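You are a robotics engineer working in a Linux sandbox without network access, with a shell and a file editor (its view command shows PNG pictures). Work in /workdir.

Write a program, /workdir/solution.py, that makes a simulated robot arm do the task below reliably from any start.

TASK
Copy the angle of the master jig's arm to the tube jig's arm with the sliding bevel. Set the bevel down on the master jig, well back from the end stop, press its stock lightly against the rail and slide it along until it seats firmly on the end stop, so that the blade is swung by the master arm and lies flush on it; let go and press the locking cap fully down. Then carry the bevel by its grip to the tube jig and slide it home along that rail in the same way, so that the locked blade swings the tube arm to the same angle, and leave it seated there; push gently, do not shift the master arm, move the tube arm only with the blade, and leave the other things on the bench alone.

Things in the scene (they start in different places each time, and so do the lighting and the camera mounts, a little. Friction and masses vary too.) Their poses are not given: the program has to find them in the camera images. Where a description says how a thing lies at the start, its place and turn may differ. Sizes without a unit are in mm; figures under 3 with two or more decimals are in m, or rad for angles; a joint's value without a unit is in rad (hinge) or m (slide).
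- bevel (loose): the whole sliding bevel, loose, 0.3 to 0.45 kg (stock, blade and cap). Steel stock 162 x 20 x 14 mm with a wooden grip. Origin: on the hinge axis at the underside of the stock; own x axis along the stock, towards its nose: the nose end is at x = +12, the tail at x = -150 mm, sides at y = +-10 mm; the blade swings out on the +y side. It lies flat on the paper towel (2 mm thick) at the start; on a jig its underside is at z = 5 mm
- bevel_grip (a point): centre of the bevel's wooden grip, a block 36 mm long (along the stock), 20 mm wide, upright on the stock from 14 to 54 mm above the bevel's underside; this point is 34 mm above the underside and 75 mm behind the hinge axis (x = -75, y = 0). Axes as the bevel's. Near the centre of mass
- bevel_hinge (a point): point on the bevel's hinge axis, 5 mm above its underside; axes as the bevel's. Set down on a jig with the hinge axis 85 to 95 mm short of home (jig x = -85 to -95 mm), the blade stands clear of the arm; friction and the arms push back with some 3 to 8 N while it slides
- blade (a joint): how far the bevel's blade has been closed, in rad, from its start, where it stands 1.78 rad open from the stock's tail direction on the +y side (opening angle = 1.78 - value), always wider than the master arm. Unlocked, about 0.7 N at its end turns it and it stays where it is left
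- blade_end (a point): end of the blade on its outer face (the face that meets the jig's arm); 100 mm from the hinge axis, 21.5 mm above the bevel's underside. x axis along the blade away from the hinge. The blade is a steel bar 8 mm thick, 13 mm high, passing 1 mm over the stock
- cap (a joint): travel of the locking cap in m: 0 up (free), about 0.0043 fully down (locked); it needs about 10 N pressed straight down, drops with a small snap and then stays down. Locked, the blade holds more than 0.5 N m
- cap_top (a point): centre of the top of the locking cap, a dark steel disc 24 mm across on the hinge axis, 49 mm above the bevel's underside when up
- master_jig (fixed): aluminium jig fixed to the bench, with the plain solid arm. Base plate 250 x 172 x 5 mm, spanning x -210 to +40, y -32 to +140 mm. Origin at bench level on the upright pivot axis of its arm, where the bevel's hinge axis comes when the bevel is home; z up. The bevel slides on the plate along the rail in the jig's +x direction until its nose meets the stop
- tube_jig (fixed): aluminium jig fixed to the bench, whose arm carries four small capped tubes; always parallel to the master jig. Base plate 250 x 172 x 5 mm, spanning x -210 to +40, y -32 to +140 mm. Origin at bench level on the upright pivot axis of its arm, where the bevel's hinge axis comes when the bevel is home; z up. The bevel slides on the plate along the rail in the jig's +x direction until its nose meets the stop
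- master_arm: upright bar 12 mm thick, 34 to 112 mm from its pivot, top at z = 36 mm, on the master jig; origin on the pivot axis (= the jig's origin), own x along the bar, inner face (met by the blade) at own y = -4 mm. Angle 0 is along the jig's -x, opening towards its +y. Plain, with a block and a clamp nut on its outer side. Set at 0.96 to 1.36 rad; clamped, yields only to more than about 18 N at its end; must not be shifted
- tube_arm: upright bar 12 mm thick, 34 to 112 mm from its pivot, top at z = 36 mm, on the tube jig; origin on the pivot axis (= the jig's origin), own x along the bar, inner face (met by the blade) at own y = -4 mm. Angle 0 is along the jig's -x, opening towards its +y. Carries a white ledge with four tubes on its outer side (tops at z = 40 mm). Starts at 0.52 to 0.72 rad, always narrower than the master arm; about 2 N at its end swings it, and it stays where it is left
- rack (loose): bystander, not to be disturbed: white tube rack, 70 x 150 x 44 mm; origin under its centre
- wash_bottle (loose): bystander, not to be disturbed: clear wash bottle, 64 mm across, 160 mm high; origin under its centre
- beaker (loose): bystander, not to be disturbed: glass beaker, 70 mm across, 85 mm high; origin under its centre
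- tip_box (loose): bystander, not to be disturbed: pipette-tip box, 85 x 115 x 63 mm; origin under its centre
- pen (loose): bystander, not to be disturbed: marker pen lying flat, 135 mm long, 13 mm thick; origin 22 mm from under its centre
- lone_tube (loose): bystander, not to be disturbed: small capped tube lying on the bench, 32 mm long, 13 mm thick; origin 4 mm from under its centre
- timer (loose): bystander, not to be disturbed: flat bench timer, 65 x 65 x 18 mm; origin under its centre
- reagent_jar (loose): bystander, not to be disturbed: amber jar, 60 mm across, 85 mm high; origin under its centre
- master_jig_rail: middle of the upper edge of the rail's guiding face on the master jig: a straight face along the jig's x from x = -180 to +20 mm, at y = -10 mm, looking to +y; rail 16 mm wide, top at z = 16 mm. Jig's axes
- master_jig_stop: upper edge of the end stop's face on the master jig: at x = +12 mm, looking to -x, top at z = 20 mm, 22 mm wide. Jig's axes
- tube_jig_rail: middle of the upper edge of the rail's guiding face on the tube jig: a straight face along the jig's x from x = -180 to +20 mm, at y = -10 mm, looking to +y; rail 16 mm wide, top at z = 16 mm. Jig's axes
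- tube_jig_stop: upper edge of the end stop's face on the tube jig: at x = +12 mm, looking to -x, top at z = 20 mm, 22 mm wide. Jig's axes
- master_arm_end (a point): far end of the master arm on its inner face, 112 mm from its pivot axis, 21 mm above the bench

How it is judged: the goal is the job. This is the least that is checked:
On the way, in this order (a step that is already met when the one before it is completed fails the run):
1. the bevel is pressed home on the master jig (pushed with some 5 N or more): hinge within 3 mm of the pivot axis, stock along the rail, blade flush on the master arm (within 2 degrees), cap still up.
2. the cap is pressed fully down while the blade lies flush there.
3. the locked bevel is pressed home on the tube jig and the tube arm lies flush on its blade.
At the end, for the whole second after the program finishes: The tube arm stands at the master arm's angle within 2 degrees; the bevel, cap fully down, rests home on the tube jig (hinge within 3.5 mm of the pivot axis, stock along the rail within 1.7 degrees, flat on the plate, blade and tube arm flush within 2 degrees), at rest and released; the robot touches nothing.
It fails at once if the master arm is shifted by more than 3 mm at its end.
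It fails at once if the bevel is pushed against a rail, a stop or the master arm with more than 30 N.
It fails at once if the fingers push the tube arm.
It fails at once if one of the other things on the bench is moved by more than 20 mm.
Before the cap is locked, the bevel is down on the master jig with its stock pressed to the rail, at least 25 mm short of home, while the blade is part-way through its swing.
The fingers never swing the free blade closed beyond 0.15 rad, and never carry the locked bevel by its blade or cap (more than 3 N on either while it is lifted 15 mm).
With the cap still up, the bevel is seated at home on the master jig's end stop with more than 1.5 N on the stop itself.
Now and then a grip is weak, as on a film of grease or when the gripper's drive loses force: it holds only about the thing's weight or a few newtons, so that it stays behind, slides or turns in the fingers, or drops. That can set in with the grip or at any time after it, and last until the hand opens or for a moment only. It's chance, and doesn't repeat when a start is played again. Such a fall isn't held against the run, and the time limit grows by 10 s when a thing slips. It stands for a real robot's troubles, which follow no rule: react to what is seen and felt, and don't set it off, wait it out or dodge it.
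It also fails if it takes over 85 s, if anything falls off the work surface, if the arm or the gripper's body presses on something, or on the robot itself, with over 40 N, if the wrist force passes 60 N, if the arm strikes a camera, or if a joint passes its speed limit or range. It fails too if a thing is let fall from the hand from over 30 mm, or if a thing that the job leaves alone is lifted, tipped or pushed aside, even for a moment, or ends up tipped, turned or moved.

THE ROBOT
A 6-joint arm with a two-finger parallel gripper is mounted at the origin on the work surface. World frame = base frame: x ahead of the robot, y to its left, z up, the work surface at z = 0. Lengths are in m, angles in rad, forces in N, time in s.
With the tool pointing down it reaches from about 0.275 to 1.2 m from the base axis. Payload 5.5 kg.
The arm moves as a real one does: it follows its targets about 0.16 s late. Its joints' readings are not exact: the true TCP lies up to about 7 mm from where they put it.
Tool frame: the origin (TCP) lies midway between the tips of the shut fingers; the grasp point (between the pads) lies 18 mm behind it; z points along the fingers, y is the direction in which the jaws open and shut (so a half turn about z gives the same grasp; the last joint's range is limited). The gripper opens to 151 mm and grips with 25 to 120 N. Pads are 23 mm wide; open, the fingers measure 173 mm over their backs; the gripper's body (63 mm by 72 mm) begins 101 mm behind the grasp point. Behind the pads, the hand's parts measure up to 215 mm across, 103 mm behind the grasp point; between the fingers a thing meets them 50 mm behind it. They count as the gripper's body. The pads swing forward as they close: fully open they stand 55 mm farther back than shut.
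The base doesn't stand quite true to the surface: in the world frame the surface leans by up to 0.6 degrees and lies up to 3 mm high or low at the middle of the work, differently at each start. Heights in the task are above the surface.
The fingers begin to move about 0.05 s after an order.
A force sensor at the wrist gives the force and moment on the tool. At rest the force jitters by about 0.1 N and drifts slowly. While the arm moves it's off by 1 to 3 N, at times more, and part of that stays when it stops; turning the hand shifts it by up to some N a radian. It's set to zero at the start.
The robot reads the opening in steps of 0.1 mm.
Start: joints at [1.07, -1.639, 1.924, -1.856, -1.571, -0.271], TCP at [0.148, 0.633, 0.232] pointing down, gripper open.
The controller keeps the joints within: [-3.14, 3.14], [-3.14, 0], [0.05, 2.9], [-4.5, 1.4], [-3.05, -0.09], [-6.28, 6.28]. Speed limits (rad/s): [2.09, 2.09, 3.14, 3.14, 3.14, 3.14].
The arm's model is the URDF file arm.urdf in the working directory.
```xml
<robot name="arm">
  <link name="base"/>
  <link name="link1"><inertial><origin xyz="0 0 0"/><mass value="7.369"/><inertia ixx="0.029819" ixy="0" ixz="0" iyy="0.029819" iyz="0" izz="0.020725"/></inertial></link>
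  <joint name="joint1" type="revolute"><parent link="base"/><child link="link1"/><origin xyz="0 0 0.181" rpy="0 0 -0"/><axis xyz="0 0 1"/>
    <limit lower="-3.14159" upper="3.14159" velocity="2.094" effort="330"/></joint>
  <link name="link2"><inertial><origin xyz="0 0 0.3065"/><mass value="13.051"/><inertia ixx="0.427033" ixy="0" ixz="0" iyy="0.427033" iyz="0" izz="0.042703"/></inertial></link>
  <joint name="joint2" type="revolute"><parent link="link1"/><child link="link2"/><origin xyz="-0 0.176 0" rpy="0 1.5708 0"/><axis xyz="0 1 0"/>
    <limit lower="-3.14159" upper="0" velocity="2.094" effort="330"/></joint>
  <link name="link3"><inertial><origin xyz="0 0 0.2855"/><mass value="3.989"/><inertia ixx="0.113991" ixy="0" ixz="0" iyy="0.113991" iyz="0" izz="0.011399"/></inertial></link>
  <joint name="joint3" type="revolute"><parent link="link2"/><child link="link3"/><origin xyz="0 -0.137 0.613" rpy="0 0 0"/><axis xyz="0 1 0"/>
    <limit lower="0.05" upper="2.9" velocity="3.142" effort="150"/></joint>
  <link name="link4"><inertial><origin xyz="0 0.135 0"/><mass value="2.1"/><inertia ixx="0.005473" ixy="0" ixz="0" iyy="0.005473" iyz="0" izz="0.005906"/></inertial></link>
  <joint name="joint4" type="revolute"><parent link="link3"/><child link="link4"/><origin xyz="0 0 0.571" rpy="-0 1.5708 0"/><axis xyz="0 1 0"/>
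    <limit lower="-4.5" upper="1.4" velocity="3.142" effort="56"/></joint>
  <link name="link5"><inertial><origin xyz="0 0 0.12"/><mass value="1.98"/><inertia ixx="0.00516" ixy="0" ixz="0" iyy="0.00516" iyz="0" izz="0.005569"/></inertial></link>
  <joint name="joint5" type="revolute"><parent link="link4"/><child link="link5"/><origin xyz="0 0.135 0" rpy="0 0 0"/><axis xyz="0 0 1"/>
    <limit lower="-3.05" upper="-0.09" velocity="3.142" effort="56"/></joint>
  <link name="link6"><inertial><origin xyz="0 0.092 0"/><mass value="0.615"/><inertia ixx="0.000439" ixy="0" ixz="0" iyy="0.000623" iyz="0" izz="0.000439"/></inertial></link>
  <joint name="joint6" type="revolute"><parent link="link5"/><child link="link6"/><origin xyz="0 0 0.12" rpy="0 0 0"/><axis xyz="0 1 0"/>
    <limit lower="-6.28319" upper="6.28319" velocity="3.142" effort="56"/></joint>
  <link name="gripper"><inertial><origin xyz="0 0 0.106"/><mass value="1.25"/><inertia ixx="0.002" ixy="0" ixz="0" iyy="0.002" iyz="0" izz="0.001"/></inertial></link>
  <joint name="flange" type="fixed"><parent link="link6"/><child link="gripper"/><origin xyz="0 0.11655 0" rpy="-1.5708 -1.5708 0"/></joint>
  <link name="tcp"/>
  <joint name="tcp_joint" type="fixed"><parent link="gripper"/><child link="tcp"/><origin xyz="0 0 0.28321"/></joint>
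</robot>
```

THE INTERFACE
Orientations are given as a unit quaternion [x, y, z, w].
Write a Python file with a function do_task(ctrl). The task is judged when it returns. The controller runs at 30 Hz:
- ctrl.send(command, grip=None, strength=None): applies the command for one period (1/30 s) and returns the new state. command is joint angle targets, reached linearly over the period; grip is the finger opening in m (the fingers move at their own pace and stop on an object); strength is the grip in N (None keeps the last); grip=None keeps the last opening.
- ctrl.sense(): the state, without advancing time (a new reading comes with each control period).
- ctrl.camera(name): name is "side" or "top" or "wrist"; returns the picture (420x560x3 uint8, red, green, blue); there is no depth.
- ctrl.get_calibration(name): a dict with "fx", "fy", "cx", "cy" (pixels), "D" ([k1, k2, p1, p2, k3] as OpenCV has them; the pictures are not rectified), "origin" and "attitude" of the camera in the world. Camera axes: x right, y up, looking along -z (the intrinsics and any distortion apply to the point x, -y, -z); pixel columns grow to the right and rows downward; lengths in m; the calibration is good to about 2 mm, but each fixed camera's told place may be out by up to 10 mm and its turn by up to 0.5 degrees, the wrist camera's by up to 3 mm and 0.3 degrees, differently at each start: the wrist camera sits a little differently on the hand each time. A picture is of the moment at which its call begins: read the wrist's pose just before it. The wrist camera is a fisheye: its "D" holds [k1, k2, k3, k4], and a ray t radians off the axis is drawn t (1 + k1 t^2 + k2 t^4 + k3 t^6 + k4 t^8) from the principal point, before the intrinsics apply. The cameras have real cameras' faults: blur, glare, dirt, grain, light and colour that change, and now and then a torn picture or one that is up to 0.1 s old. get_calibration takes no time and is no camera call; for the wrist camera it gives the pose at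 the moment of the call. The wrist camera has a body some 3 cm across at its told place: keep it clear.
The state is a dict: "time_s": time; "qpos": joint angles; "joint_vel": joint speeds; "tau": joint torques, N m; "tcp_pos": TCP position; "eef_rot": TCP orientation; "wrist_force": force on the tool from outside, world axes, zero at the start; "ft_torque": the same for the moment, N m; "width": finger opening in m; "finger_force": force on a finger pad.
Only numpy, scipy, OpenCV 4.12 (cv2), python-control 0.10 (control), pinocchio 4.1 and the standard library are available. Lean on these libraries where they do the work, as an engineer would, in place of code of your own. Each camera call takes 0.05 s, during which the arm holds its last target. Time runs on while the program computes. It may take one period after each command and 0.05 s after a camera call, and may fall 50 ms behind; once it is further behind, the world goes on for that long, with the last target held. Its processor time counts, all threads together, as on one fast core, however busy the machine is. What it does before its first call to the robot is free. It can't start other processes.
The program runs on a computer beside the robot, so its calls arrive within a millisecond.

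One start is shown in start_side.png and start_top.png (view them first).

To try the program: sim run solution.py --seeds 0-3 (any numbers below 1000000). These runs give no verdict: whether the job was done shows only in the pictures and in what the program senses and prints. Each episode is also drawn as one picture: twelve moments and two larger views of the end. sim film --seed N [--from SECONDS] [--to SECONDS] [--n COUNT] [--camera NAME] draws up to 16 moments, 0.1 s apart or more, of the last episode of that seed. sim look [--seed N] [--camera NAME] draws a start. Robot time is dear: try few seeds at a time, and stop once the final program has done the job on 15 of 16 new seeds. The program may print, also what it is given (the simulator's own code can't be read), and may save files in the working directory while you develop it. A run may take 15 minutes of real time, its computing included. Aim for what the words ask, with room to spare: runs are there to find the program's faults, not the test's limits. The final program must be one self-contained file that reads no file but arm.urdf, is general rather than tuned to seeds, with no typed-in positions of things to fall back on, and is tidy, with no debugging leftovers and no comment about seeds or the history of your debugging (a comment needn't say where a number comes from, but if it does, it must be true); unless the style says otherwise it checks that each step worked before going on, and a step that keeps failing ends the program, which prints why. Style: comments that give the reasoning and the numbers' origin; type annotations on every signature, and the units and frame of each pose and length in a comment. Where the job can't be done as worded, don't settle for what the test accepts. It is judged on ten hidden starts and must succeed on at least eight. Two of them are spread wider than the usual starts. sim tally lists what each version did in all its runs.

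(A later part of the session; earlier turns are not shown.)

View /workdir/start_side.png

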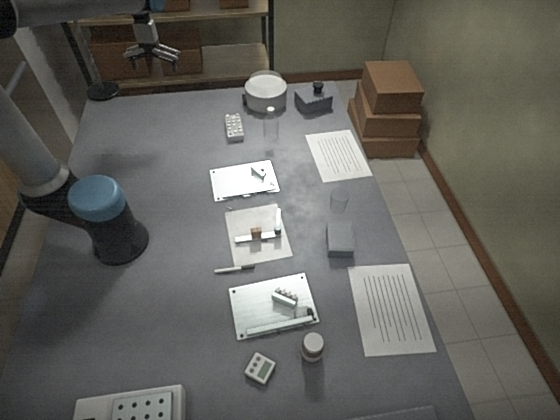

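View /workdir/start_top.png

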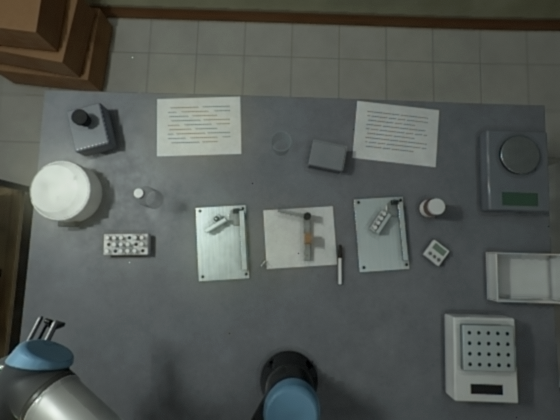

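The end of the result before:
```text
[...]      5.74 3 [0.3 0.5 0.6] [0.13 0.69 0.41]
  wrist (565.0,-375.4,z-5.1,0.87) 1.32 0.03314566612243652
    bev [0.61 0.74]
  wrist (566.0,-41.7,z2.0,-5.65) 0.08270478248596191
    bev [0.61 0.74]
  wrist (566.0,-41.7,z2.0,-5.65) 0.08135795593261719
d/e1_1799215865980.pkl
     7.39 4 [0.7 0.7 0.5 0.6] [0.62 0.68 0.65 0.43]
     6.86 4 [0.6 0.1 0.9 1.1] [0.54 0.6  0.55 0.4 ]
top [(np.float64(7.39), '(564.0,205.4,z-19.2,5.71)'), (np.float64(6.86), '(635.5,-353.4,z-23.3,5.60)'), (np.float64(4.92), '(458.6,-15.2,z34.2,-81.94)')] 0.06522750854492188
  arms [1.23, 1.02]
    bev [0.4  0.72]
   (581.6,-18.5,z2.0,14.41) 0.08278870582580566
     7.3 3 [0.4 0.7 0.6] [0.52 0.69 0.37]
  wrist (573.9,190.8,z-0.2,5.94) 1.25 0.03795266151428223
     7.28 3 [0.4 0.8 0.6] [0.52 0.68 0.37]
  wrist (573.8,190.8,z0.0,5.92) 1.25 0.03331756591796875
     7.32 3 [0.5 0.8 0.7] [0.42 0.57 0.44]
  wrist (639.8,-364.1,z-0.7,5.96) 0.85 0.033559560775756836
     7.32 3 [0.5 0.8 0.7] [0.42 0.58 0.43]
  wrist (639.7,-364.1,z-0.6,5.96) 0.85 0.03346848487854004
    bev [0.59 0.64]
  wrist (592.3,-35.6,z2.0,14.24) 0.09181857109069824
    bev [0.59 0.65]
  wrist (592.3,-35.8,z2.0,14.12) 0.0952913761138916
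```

```bash
cd /workdir; sed -i "/print('    /d" part_vision.py; cat > harness.py <<'E'

_real = do_task
def do_task(ctrl):
    import pickle, time, traceback, builtins
    log=[];pics=[];prints=[]
    class W:
        def send(s,q,grip=None,strength=None):
            st=ctrl.send(q,grip,strength); log.append((np.array(q),grip,st)); return st
        def sense(s): return ctrl.sense()
        def get_calibration(s,n): return ctrl.get_calibration(n)
        def camera(s,n):
            c=ctrl.get_calibration(n); st=ctrl.sense(); im=ctrl.camera(n); pics.append((n,c,im,st)); return im
    key=int(ctrl.get_calibration('top')['origin'][0]*1e7)%100000
    print('key',key)
    try: _real(W())
    except Exception: traceback.print_exc()
    finally: pickle.dump((log,pics),open(f"d/r_{key}.pkl","wb"))
E
cat > e2b.py <<'E'

DT=1/30
class Arm:
    def __init__(s,ctrl):
        s.m=pin.buildModelFromUrdf('arm.urdf'); s.d=s.m.createData(); s.f=s.m.getFrameId('tcp'); s.c=ctrl
        s.s=ctrl.sense(); s.q=s.s['qpos'].copy(); s.x=s.pose()
    def pose(s):
        R=Rotation.from_quat(s.s['eef_rot']).as_matrix(); p=s.s['tcp_pos']
        return Pose(complex(*p[:2]),p[2],np.arctan2(R[1,0],R[0,0]))
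    def go(s,x,grip=None,strength=None):
        c,n=np.cos(x.yaw),np.sin(x.yaw); T=pin.SE3(np.array([[c,n,0],[n,-c,0],[0,0,-1.]]),np.array([x.xy.real,x.xy.imag,x.z]))
        for _ in range(3):
            J=pin.computeFrameJacobian(s.m,s.d,s.q,s.f); pin.framesForwardKinematics(s.m,s.d,s.q)
            s.q=s.q+np.linalg.solve(J,pin.log6(s.d.oMf[s.f].actInv(T)).vector)
        s.x=x; s.s=s.c.send(s.q,grip,strength)
    def move(s,x,T,grip=None,strength=None):
        a=s.x; n=int(T/DT)
        for i in range(1,n+1):
            u=i/n; u=u**3*(10-15*u+6*u*u); s.go(Pose(a.xy+(x.xy-a.xy)*u,a.z+(x.z-a.z)*u,a.yaw+(x.yaw-a.yaw)*u),grip,strength)
    def wait(s,T,grip=None,strength=None): s.move(s.x,T,grip,strength)
    def look(s,n='wrist'):
        c=s.c.get_calibration(n); return View(np.median([s.c.camera(n) for _ in range(3)],axis=0).astype(np.uint8),c,n=='wrist')
    def F(s):
        f=s.s['wrist_force']; l=complex(*f[:2])*np.exp(-1j*s.x.yaw); return np.array([l.real,l.imag,f[2]])
def do_task(ctrl):
    A=Arm(ctrl); v=A.look('top')
    J=match_jigs(Plan(v,Pose(.58+0j,SCREW_TOP,0),.38+.75j,.002),.004,.03)
    J=sorted([Pose(j.xy,0,j.yaw) for s,j in J[:2]],key=lambda j:-j.xy.imag)
    b=fit_bevel(v,Pose(np.mean([j.point(PLATE_MIDDLE) for j in J]),.002,0),.2)
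    W=[]
    for k,j in enumerate(J):
        if k==0: A.move(j.shifted(-.19+.06j,.21),2.2,.045)
        A.move(j.shifted(-.19+.06j,.12),1.0 if k==0 else 2); A.wait(.3); v=A.look()
        j=match_jigs(Plan(v,j.shifted(PLATE_MIDDLE,SCREW_TOP),.16+.125j,.001),.0035,.06)[0][1]; W.append((arm_bearing(v,j),j))
    M=max(W,key=lambda w:w[0])[1]; z=np.mean([w[1].z for w in W]); print(W)
    A.move(b.shifted(-.11+.019j,.1),1.5);A.wait(.3)
    b=fit_bevel(A.look(),Pose(b.point(-.075),z+.002,0),.05); print(b)
    A.move(b.shifted(-.075,.075),.6); A.move(b.shifted(-.075,.022),.9); A.wait(.3); A.look()
    A.wait(.8,0,60); h=fit_bevel(A.look(),Pose(A.x.xy,b.z,0),.03).seen_from(A.pose()); print('inhand',h,A.s['width'])
    A.move(A.x.shifted(0,.05),1.); A.wait(.4); A.look()
    tgt=M.shifted(-.095+.005j-h.xy,.005+.022)
    A.move(tgt.shifted(0,.047),2); A.look(); A.move(tgt.shifted(0,.006),1); A.wait(.5)
    def until(xy,z,ax,lim,n):
        f0=A.F()
        for i in range(n):
            A.go(A.x.shifted(xy*DT,z*DT))
            if abs(A.F()[ax]-f0[ax])>lim: break
        print(A.s['time_s'],i,A.pose().seen_from(tgt)); A.wait(.8)
    until(0,-.004,2,3,110)
    until(-.003j,0,1,3,100); A.look()
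    until(.025,0,0,12,105); A.look()
    until(.003,0,0,8,130); A.look()
    home=A.x
    A.wait(.7,.045); A.look(); A.move(home.shifted(0,.05),.9); A.wait(.3); A.look()
    A.move(home.shifted(h.xy.real,.045),1,0,25); A.move(home.shifted(h.xy.real,.027+.005),.6); A.wait(.3)
    until(0,-.004,2,16,130); until(0,.004,2,100,55)
    A.move(home.shifted(h.xy.real,.05),.6); A.move(home.shifted(-.03,.08),1,.045); A.wait(.3); A.look()
E
cat part_vision.py e2b.py harness.py > e2.py; sim run e2.py --seeds 1
cat > plot.py <<'E'
import sys,pickle,numpy as np,pinocchio as pin,matplotlib.pyplot as plt
from scipy.spatial.transform import Rotation as Rot
log,pics=pickle.load(open(f'd/r_{sys.argv[1]}.pkl','rb'))
t0,t1=float(sys.argv[2]),float(sys.argv[3])
m=pin.buildModelFromUrdf('arm.urdf');d=m.createData();f=m.getFrameId('tcp')
L=[l for l in log if t0<=l[2]['time_s']<=t1]
t=np.array([l[2]['time_s'] for l in L]);C=[];Y=[]
for q,g,s in L:
    pin.framesForwardKinematics(m,d,q);C.append(d.oMf[f].translation.copy());R=d.oMf[f].rotation;Y.append(np.arctan2(R[1,0],R[0,0]))
Rz=Rot.from_euler('z',Y[-1]).as_matrix();C=np.array(C);P=np.array([l[2]['tcp_pos'] for l in L]);o=C[-1].copy()
C=(C-o)@Rz*1e3;P=(P-o)@Rz*1e3;F=np.array([l[2]['wrist_force'] for l in L])@Rz;T=np.array([l[2]['ft_torque'] for l in L])@Rz
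fig,a=plt.subplots(7,1,figsize=(16,15),sharex=True)
for i in range(3): a[i].plot(t,C[:,i],t,P[:,i]);a[i].set_ylabel('xyz'[i])
a[3].plot(t,F);a[3].legend(list('xyz'));a[4].plot(t,T[:,2],t,(T[:,0]-.283*F[:,1]),t,T[:,1]+.283*F[:,0]);a[4].legend(['mz','mx tcp','my tcp']);a[5].plot(t,np.degrees(Y));a[6].plot(t,[l[2]['width']*1e3 for l in L],t,[l[2]['finger_force'] for l in L])
for x in a:x.grid()
plt.tight_layout();plt.savefig('p.png')
E
ls d
```

```text
seed 1: ran (41.9 s)
  peaks (forces smoothed over 0.04 s; joint_speed as a share of its limit): {'wrist_N': 25.72, 'joint_speed': 0.59}
  printed:
    key 78755
    [(1.2485305944861327, Pose(xy=np.complex128(0.573781892396434+0.19081473808034624j), z=np.float64(0.0004011821594831896), yaw=0.10293400620155224)), (0.8370954524650283, Pose(xy=np.complex128(0.6397027494613856-0.36408543030726853j), z=np.float64(-0.0008034907844514634), yaw=0.10312482083106723))]
    Pose(xy=(0.5917427439454803-0.03414292403542125j), z=np.float64(0.0017988456875158631), yaw=np.float64(0.26119935686125295))
    inhand Pose(xy=(0.07497937501925432+0.0012019760655536532j), z=np.float64(-0.02248803560793206), yaw=np.float64(-0.03248780697468012)) 0.018018
    17.7333 42 Pose(xy=(-0.0001315739662694968+1.518655254765326e-05j), z=np.float64(0.0007948867909278907), yaw=np.float64(-1.475587701982306e-05))
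    20.4333 56 Pose(xy=(0.0005665952798858654-0.005053228681908275j), z=np.float64(0.0006957985856129063), yaw=np.float64(0.0001326685712719211))
    24.8833 104 Pose(xy=(0.08342839597472186-0.005595297545475005j), z=np.float64(0.00020265261037519244), yaw=np.float64(0.000105050355182712))
    27.7 55 Pose(xy=(0.09206586940289303-0.005624816521584596j), z=np.float64(9.61172951985459e-05), yaw=np.float64(0.00016668134198605244))
    35.1167 70 Pose(xy=(0.16840565724421633-0.005712182989129651j), z=np.float64(0.02398230910137716), yaw=np.float64(6.957107172711474e-05))
    37.75 54 Pose(xy=(0.1680734237001574-0.00568982181282646j), z=np.float64(0.029499638647399438), yaw=np.float64(1.1655511085173487e-06))
seed 1 drawn, picture: /workdir/pics/film_12_1.png
1 run
e1_1799215863391.pkl
e1_1799215864094.pkl
e1_1799215865980.pkl
p_1799215677373.pkl
p_1799215677950.pkl
p_1799215678387.pkl
p_1799215679632.pkl
p_1799215688897.pkl
p_1799215689998.pkl
p_1799215690176.pkl
p_1799215691412.pkl
r_78755.pkl
```

```bash
cd /workdir; python plot.py 78755 15.5 38; cat > pics.py <<'E'
import sys,pickle,numpy as np,cv2
log,pics=pickle.load(open(f'd/r_{sys.argv[1]}.pkl','rb'))
t0,t1,gap=map(float,sys.argv[2:5]);o=[];last=-9
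for n,c,im,s in pics:
    if t0<=s['time_s']<=t1 and s['time_s']-last>gap:
        last=s['time_s'];im=np.ascontiguousarray(im[:300,80:480,::-1]);cv2.putText(im,f"{last:.1f}",(5,20),0,.7,(0,0,255),2);o.append(im)
while len(o)%4:o.append(o[0]*0)
cv2.imwrite('m.png',np.vstack([np.hstack(o[i:i+4]) for i in range(0,len(o),4)]))
E
python pics.py 78755 7 50 .3
```

View /workdir/p.png

View /workdir/m.png

View /workdir/pics/film_12_1.png

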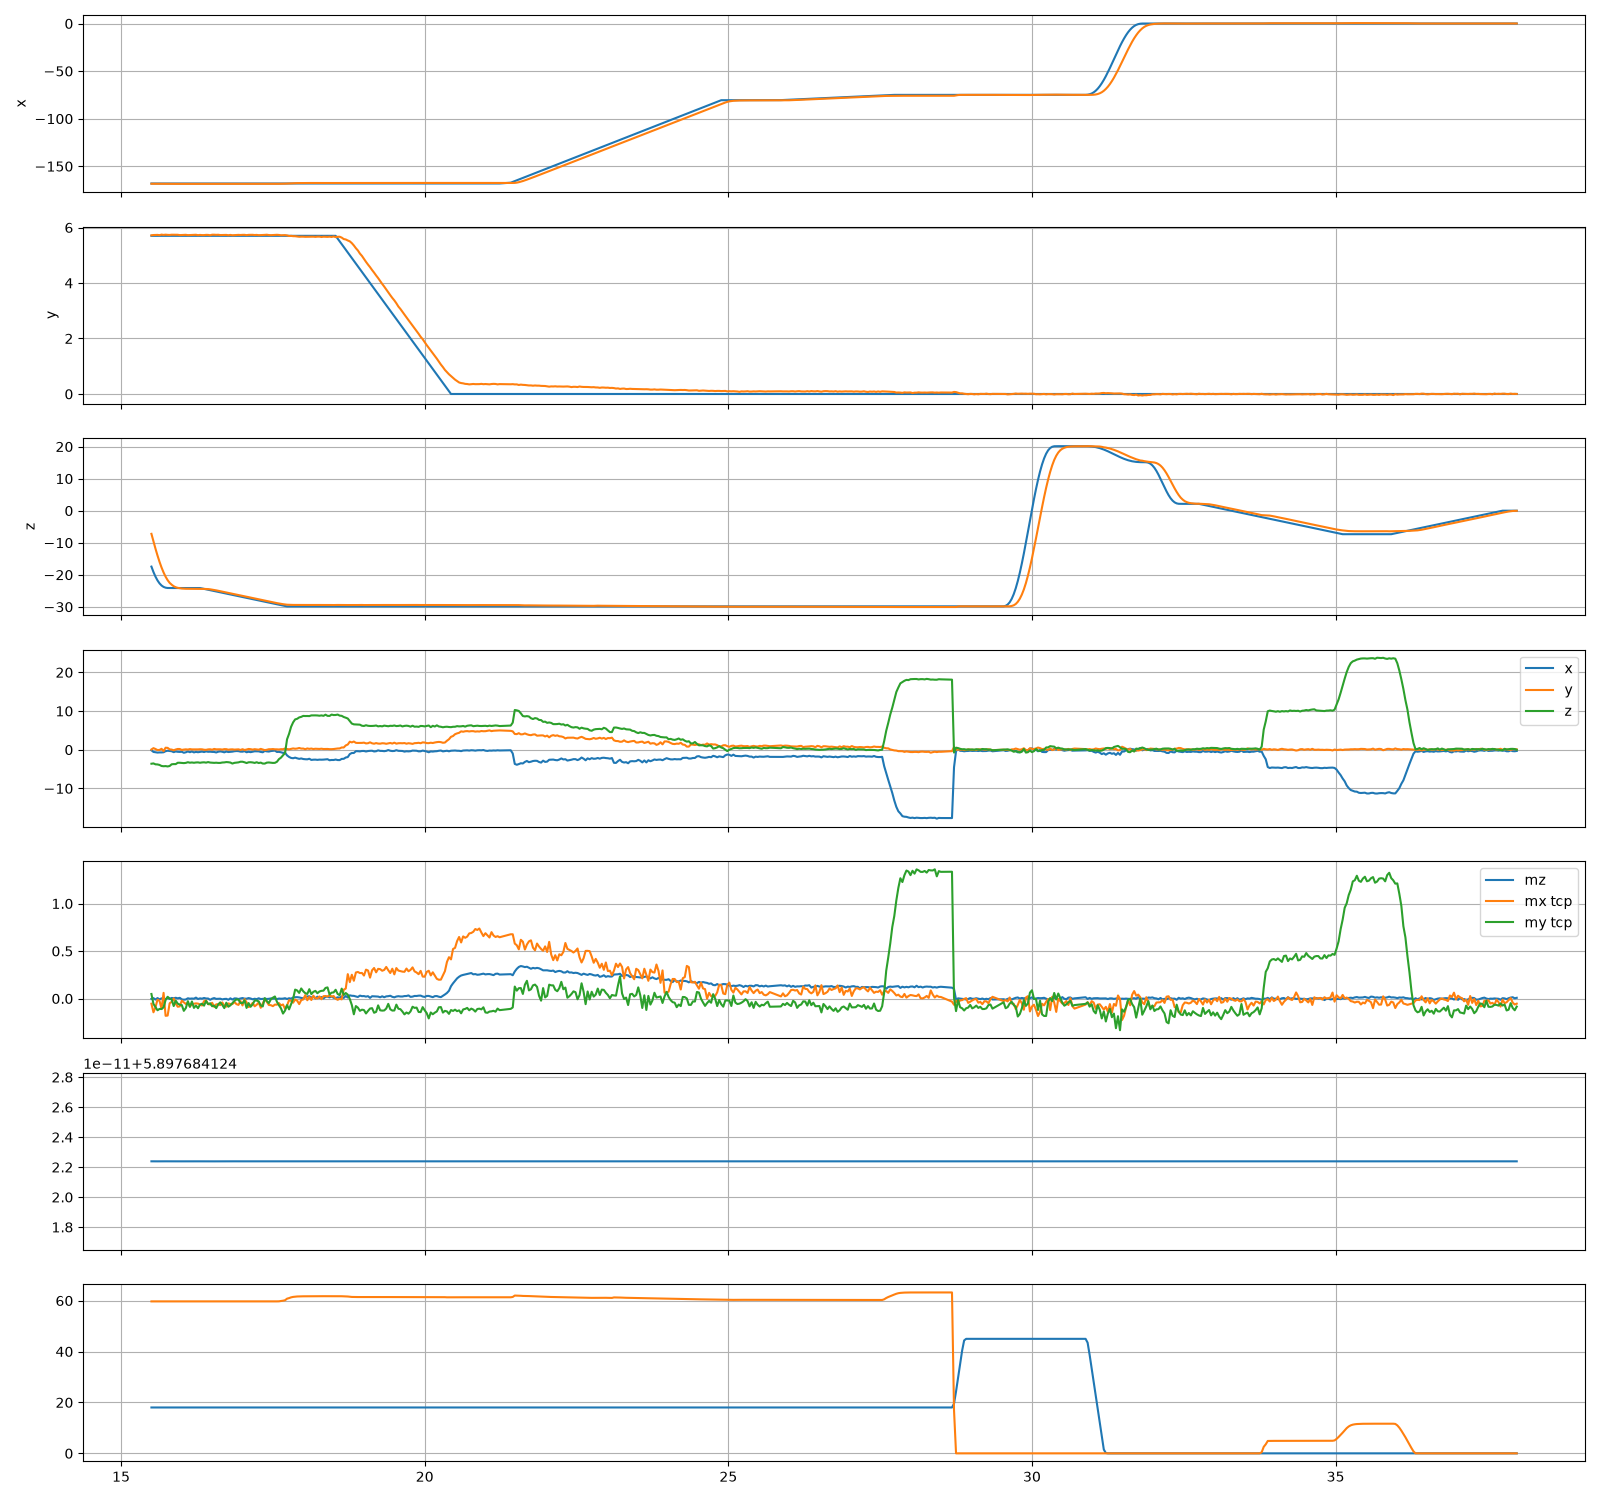

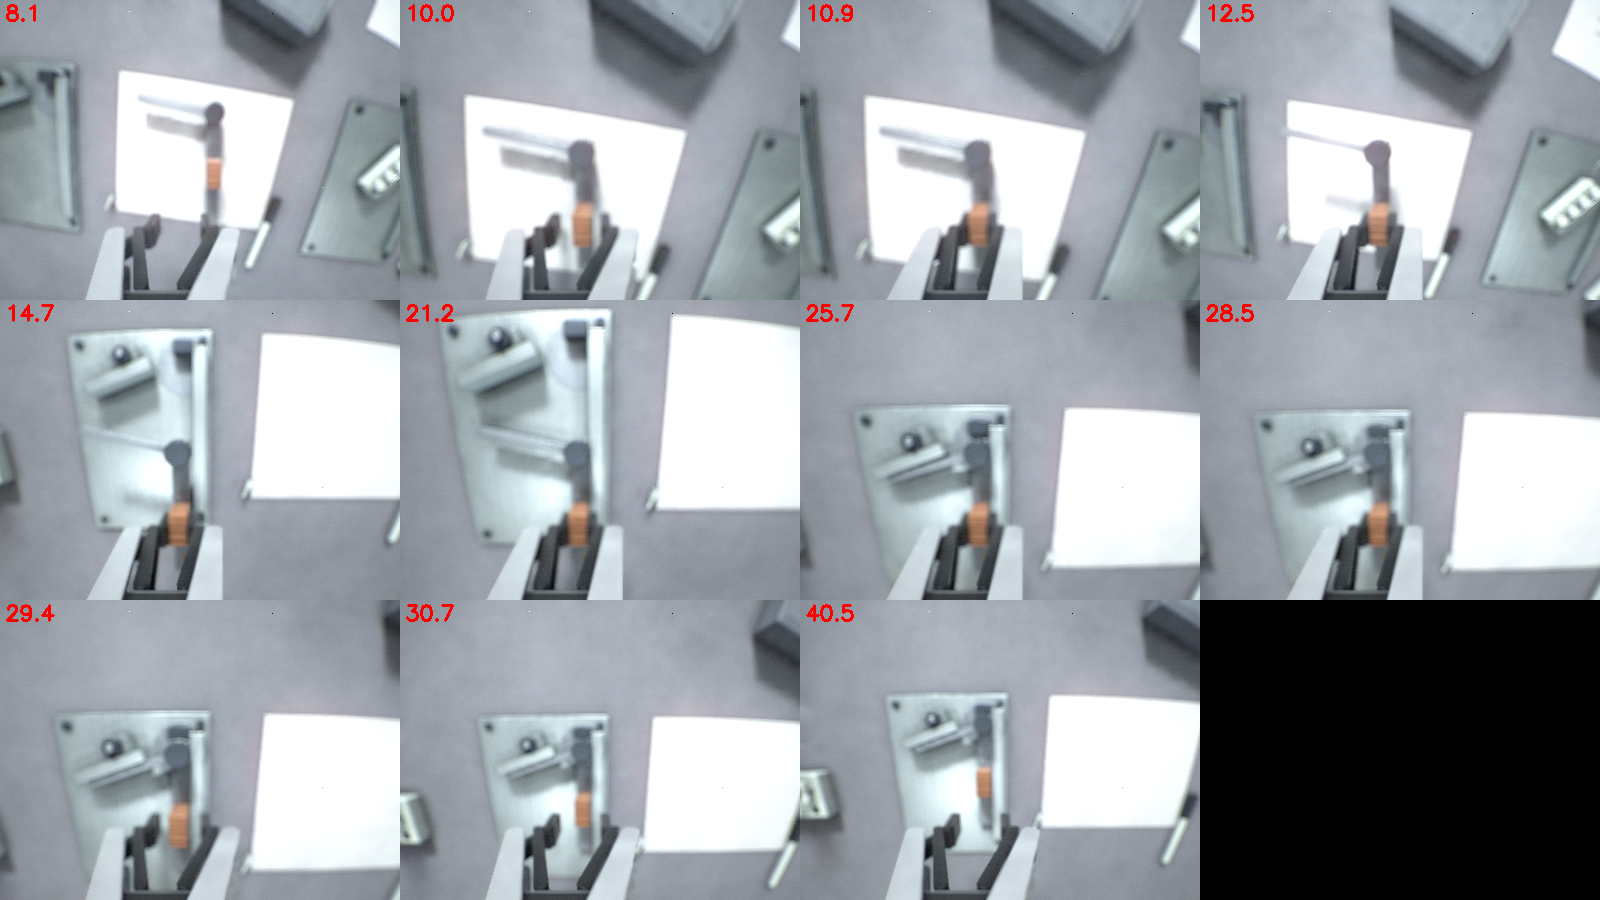

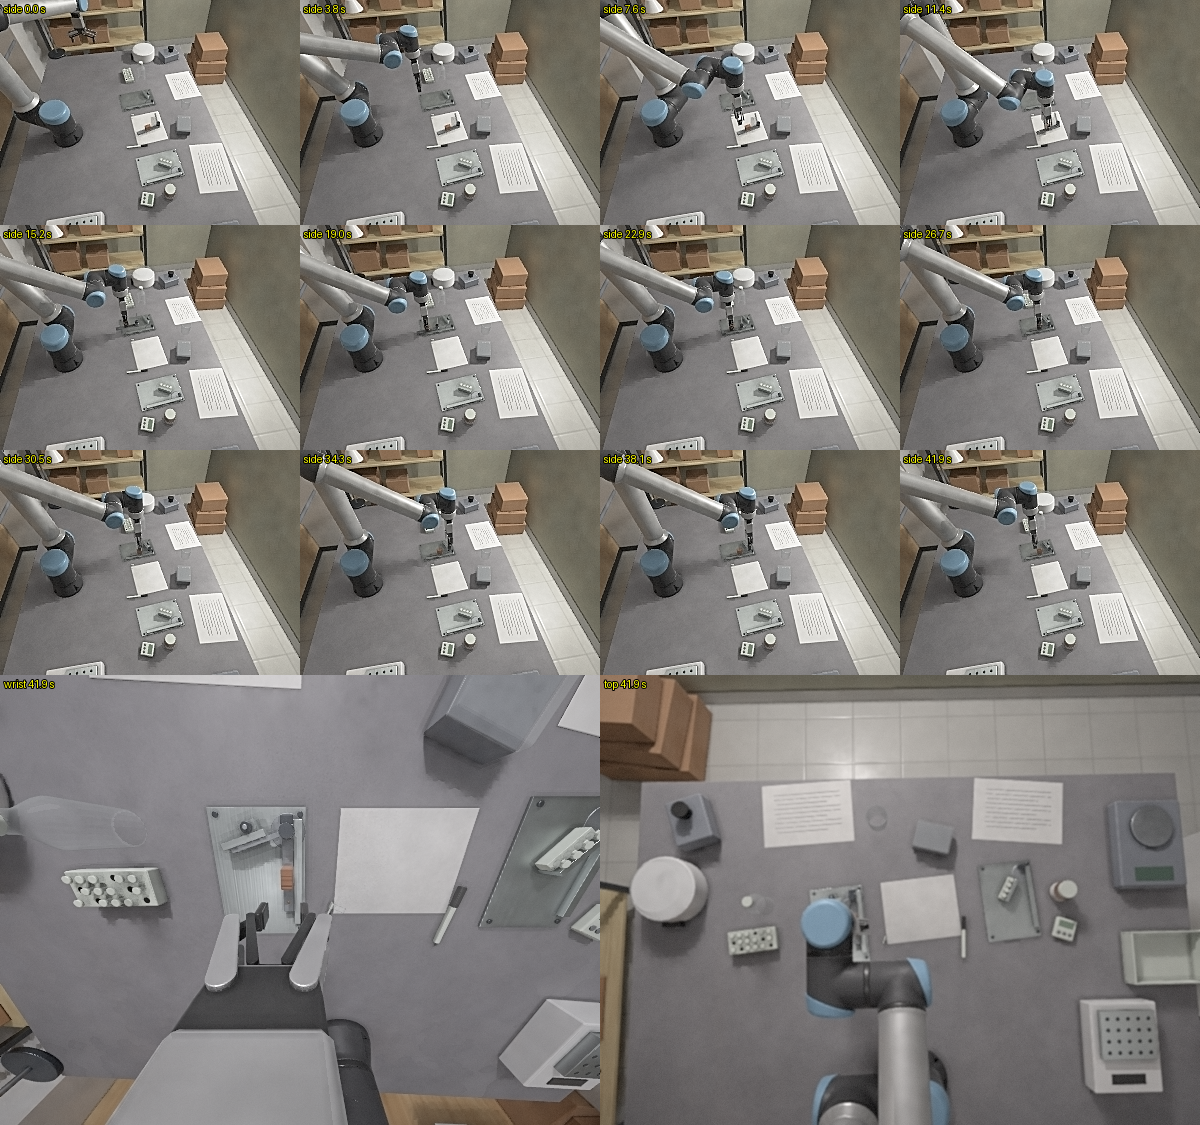

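```bash
cd /workdir; python plot.py 78755 26.8 29.2; cp p.png p1.png; python plot.py 78755 9.5 13;  python - <<'E'
import pickle,numpy as np,pinocchio as pin
np.set_printoptions(precision=3,suppress=True,linewidth=150)
log,pics=pickle.load(open('d/r_78755.pkl','rb'))
m=pin.buildModelFromUrdf('arm.urdf');d=m.createData();f=m.getFrameId('tcp')
t=np.array([l[2]['time_s'] for l in log])
def avg(a,b):
    L=[l for l,u in zip(log,t) if a<=u<=b]
    return L[-1][0],np.mean([l[2]['qpos']-l[0] for l in L],0),np.mean([np.r_[l[2]['wrist_force'],l[2]['ft_torque']] for l in L],0),np.mean([l[2]['tau'] for l in L],0)
for a,b in [(16.1,16.3),(18.2,18.5),(20.9,21.2),(28.2,28.5),(29.1,29.4),(35.6,35.9)]:
    q,dq,W,tau=avg(a,b)
    J=pin.computeFrameJacobian(m,d,q,f,pin.LOCAL_WORLD_ALIGNED)
    for L in (.17,):
        M=W[3:]+np.cross([0,0,L],W[:3]); tq=J.T@np.r_[W[:3],M]
    print(a,W,'\n  dq',dq*1e3,'tq',tq,'K',tq/dq,'\n  dx',J[:3]@dq*1e3, 'tau', tau-pin.computeGeneralizedGravity(m,d,q))
E
```

View /workdir/p1.png

View /workdir/p.png

```text
16.1 [-0.577  0.028 -3.313 -0.043  0.089  0.001] 
  dq [-0.002  0.081  0.323  0.264 -0.009 -0.   ] tq [ 0.115  1.42   2.345  0.619 -0.035 -0.001] K [-45966.862  17458.879   7264.365   2345.102   4008.567  14306.184] 
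  dx [-0.354 -0.007 -0.253] tau [-0.274 -0.929 -2.238 -0.504  0.013  0.019]
18.2 [-2.592 -0.069  8.873 -0.01   0.812  0.013] 
  dq [ 0.024 -0.233 -0.574 -0.09   0.007  0.003] tq [ 0.444 -2.83  -2.826  0.343 -0.015 -0.013] K [18361.655 12129.721  4924.945 -3798.823 -2040.594 -4116.353] 
  dx [0.493 0.017 0.437] tau [-0.609  3.867  3.297  0.225 -0.018  0.007]
20.9 [-0.69   4.813  6.176  2.047  0.14   0.256] 
  dq [ 0.161 -0.174 -0.541 -0.245  0.868 -0.107] tq [ 2.323 -2.353 -3.003 -0.422  3.15  -0.256] K [14467.229 13500.487  5556.289  1723.432  3629.997  2389.501] 
  dx [0.5   0.409 0.412] tau [-2.551  2.984  3.107  0.557 -2.064  0.269]
28.2 [-17.493  -2.379  18.182  -0.786   6.283   0.122] 
  dq [ 0.147 -0.496  0.405  1.733 -0.267 -0.054] tq [ 2.104 -3.089  6.505  8.138 -1.187 -0.122] K [14345.541  6232.487 16069.251  4696.932  4443.043  2240.409] 
  dx [-0.951 -0.047 -0.187] tau [-2.347  7.587 -2.575 -4.15   0.644  0.116]
29.1 [-0.311  0.006  0.05  -0.017 -0.008 -0.004] 
  dq [-0.     0.003  0.003  0.003 -0.002 -0.003] tq [ 0.056 -0.037  0.149  0.058 -0.015  0.004] K [-121476.148  -14836.954   52474.83    23080.457    8085.436   -1033.71 ] 
  dx [-0.003 -0.001 -0.003] tau [-0.269  0.591 -0.141 -0.012  0.005  0.019]
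35.6 [-11.156  -1.024  23.643  -0.464   4.41    0.013] 
  dq [ 0.103 -0.849 -0.88   0.678 -0.124 -0.009] tq [ 1.532 -9.653 -2.777  4.152 -0.52  -0.013] K [14833.565 11365.05   3156.866  6123.015  4214.127  1445.526] 
  dx [0.476 0.022 0.915] tau [-1.756 12.522  5.094 -1.647  0.31   0.009]
```

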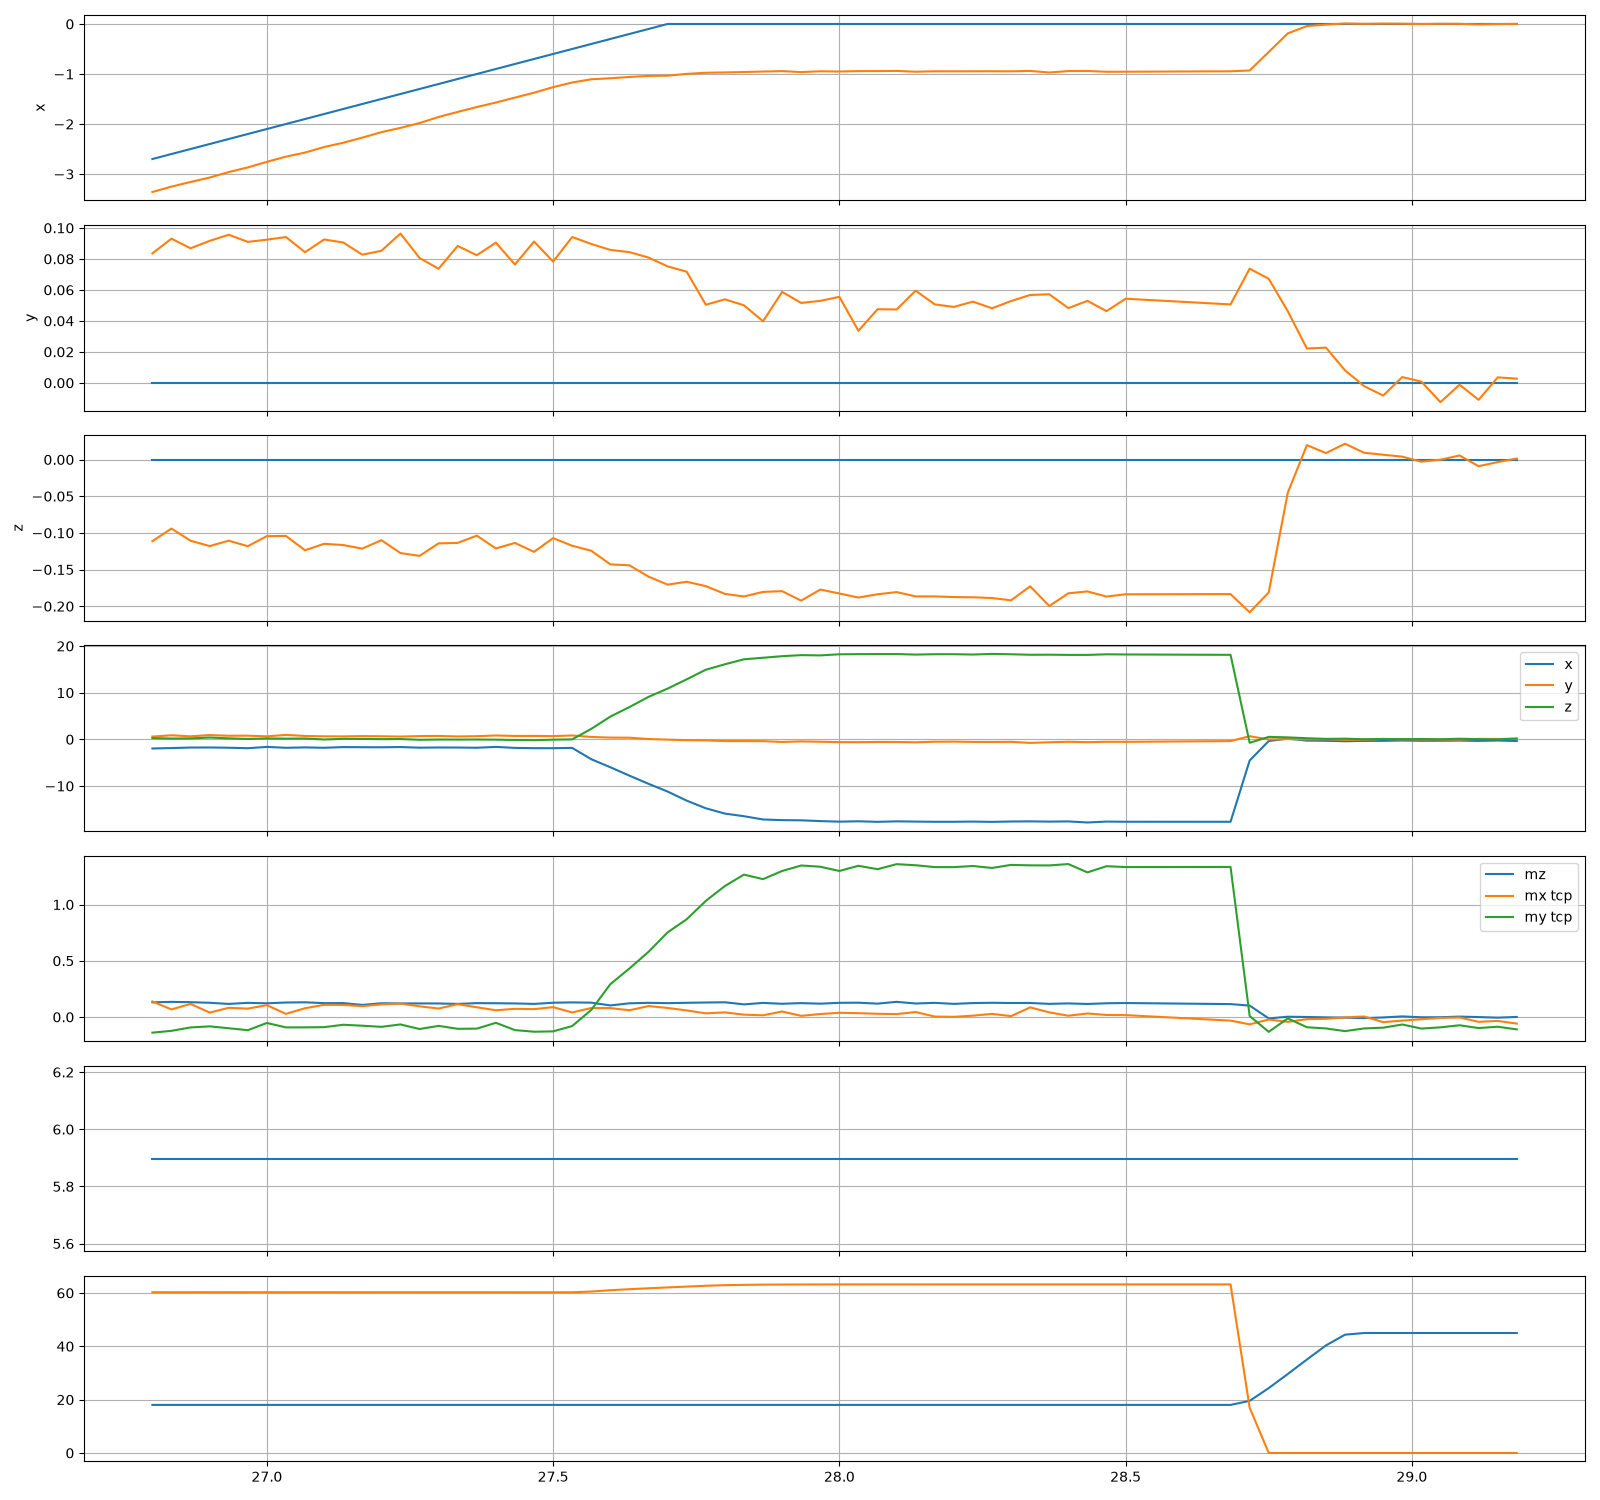

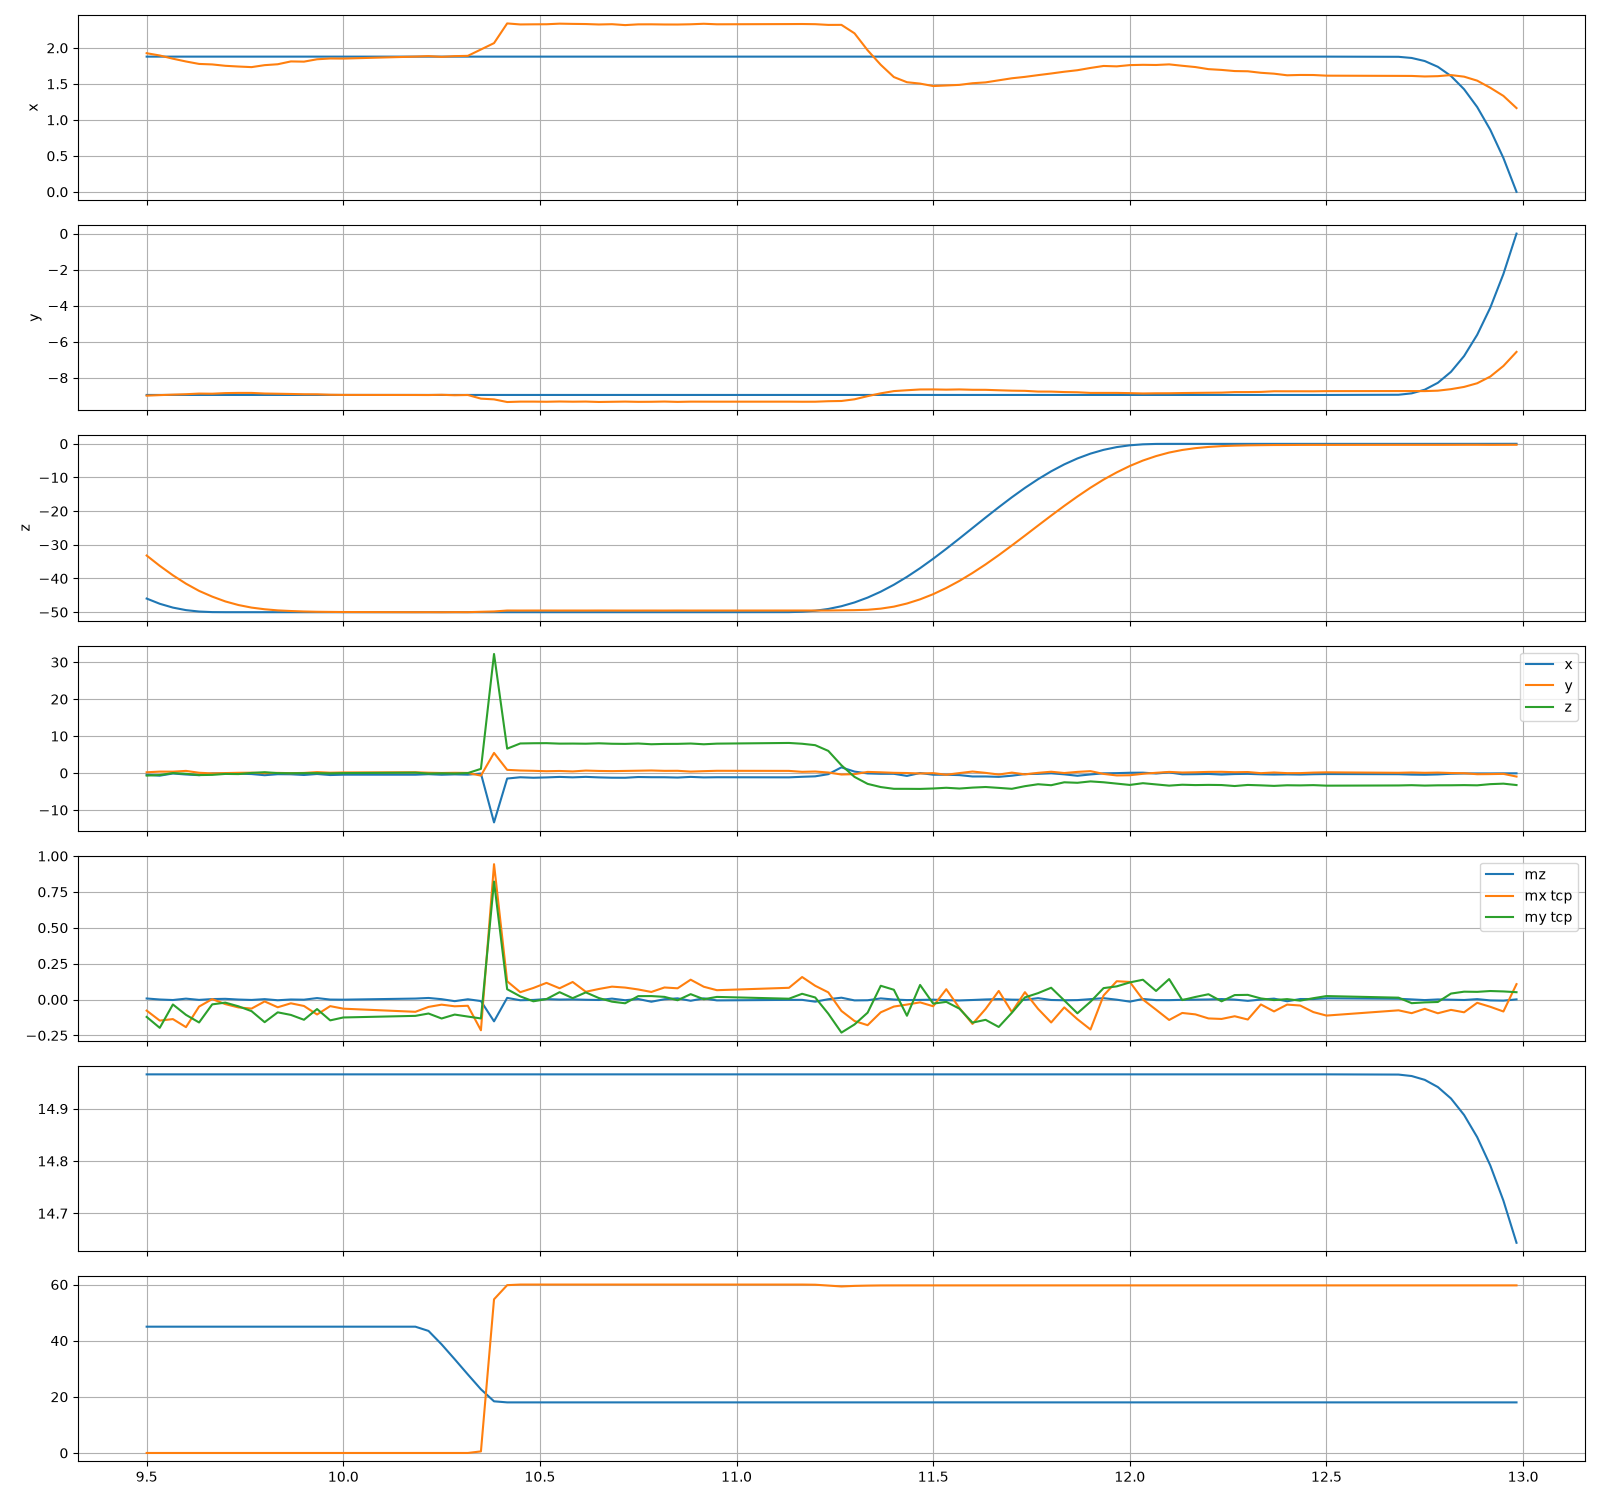

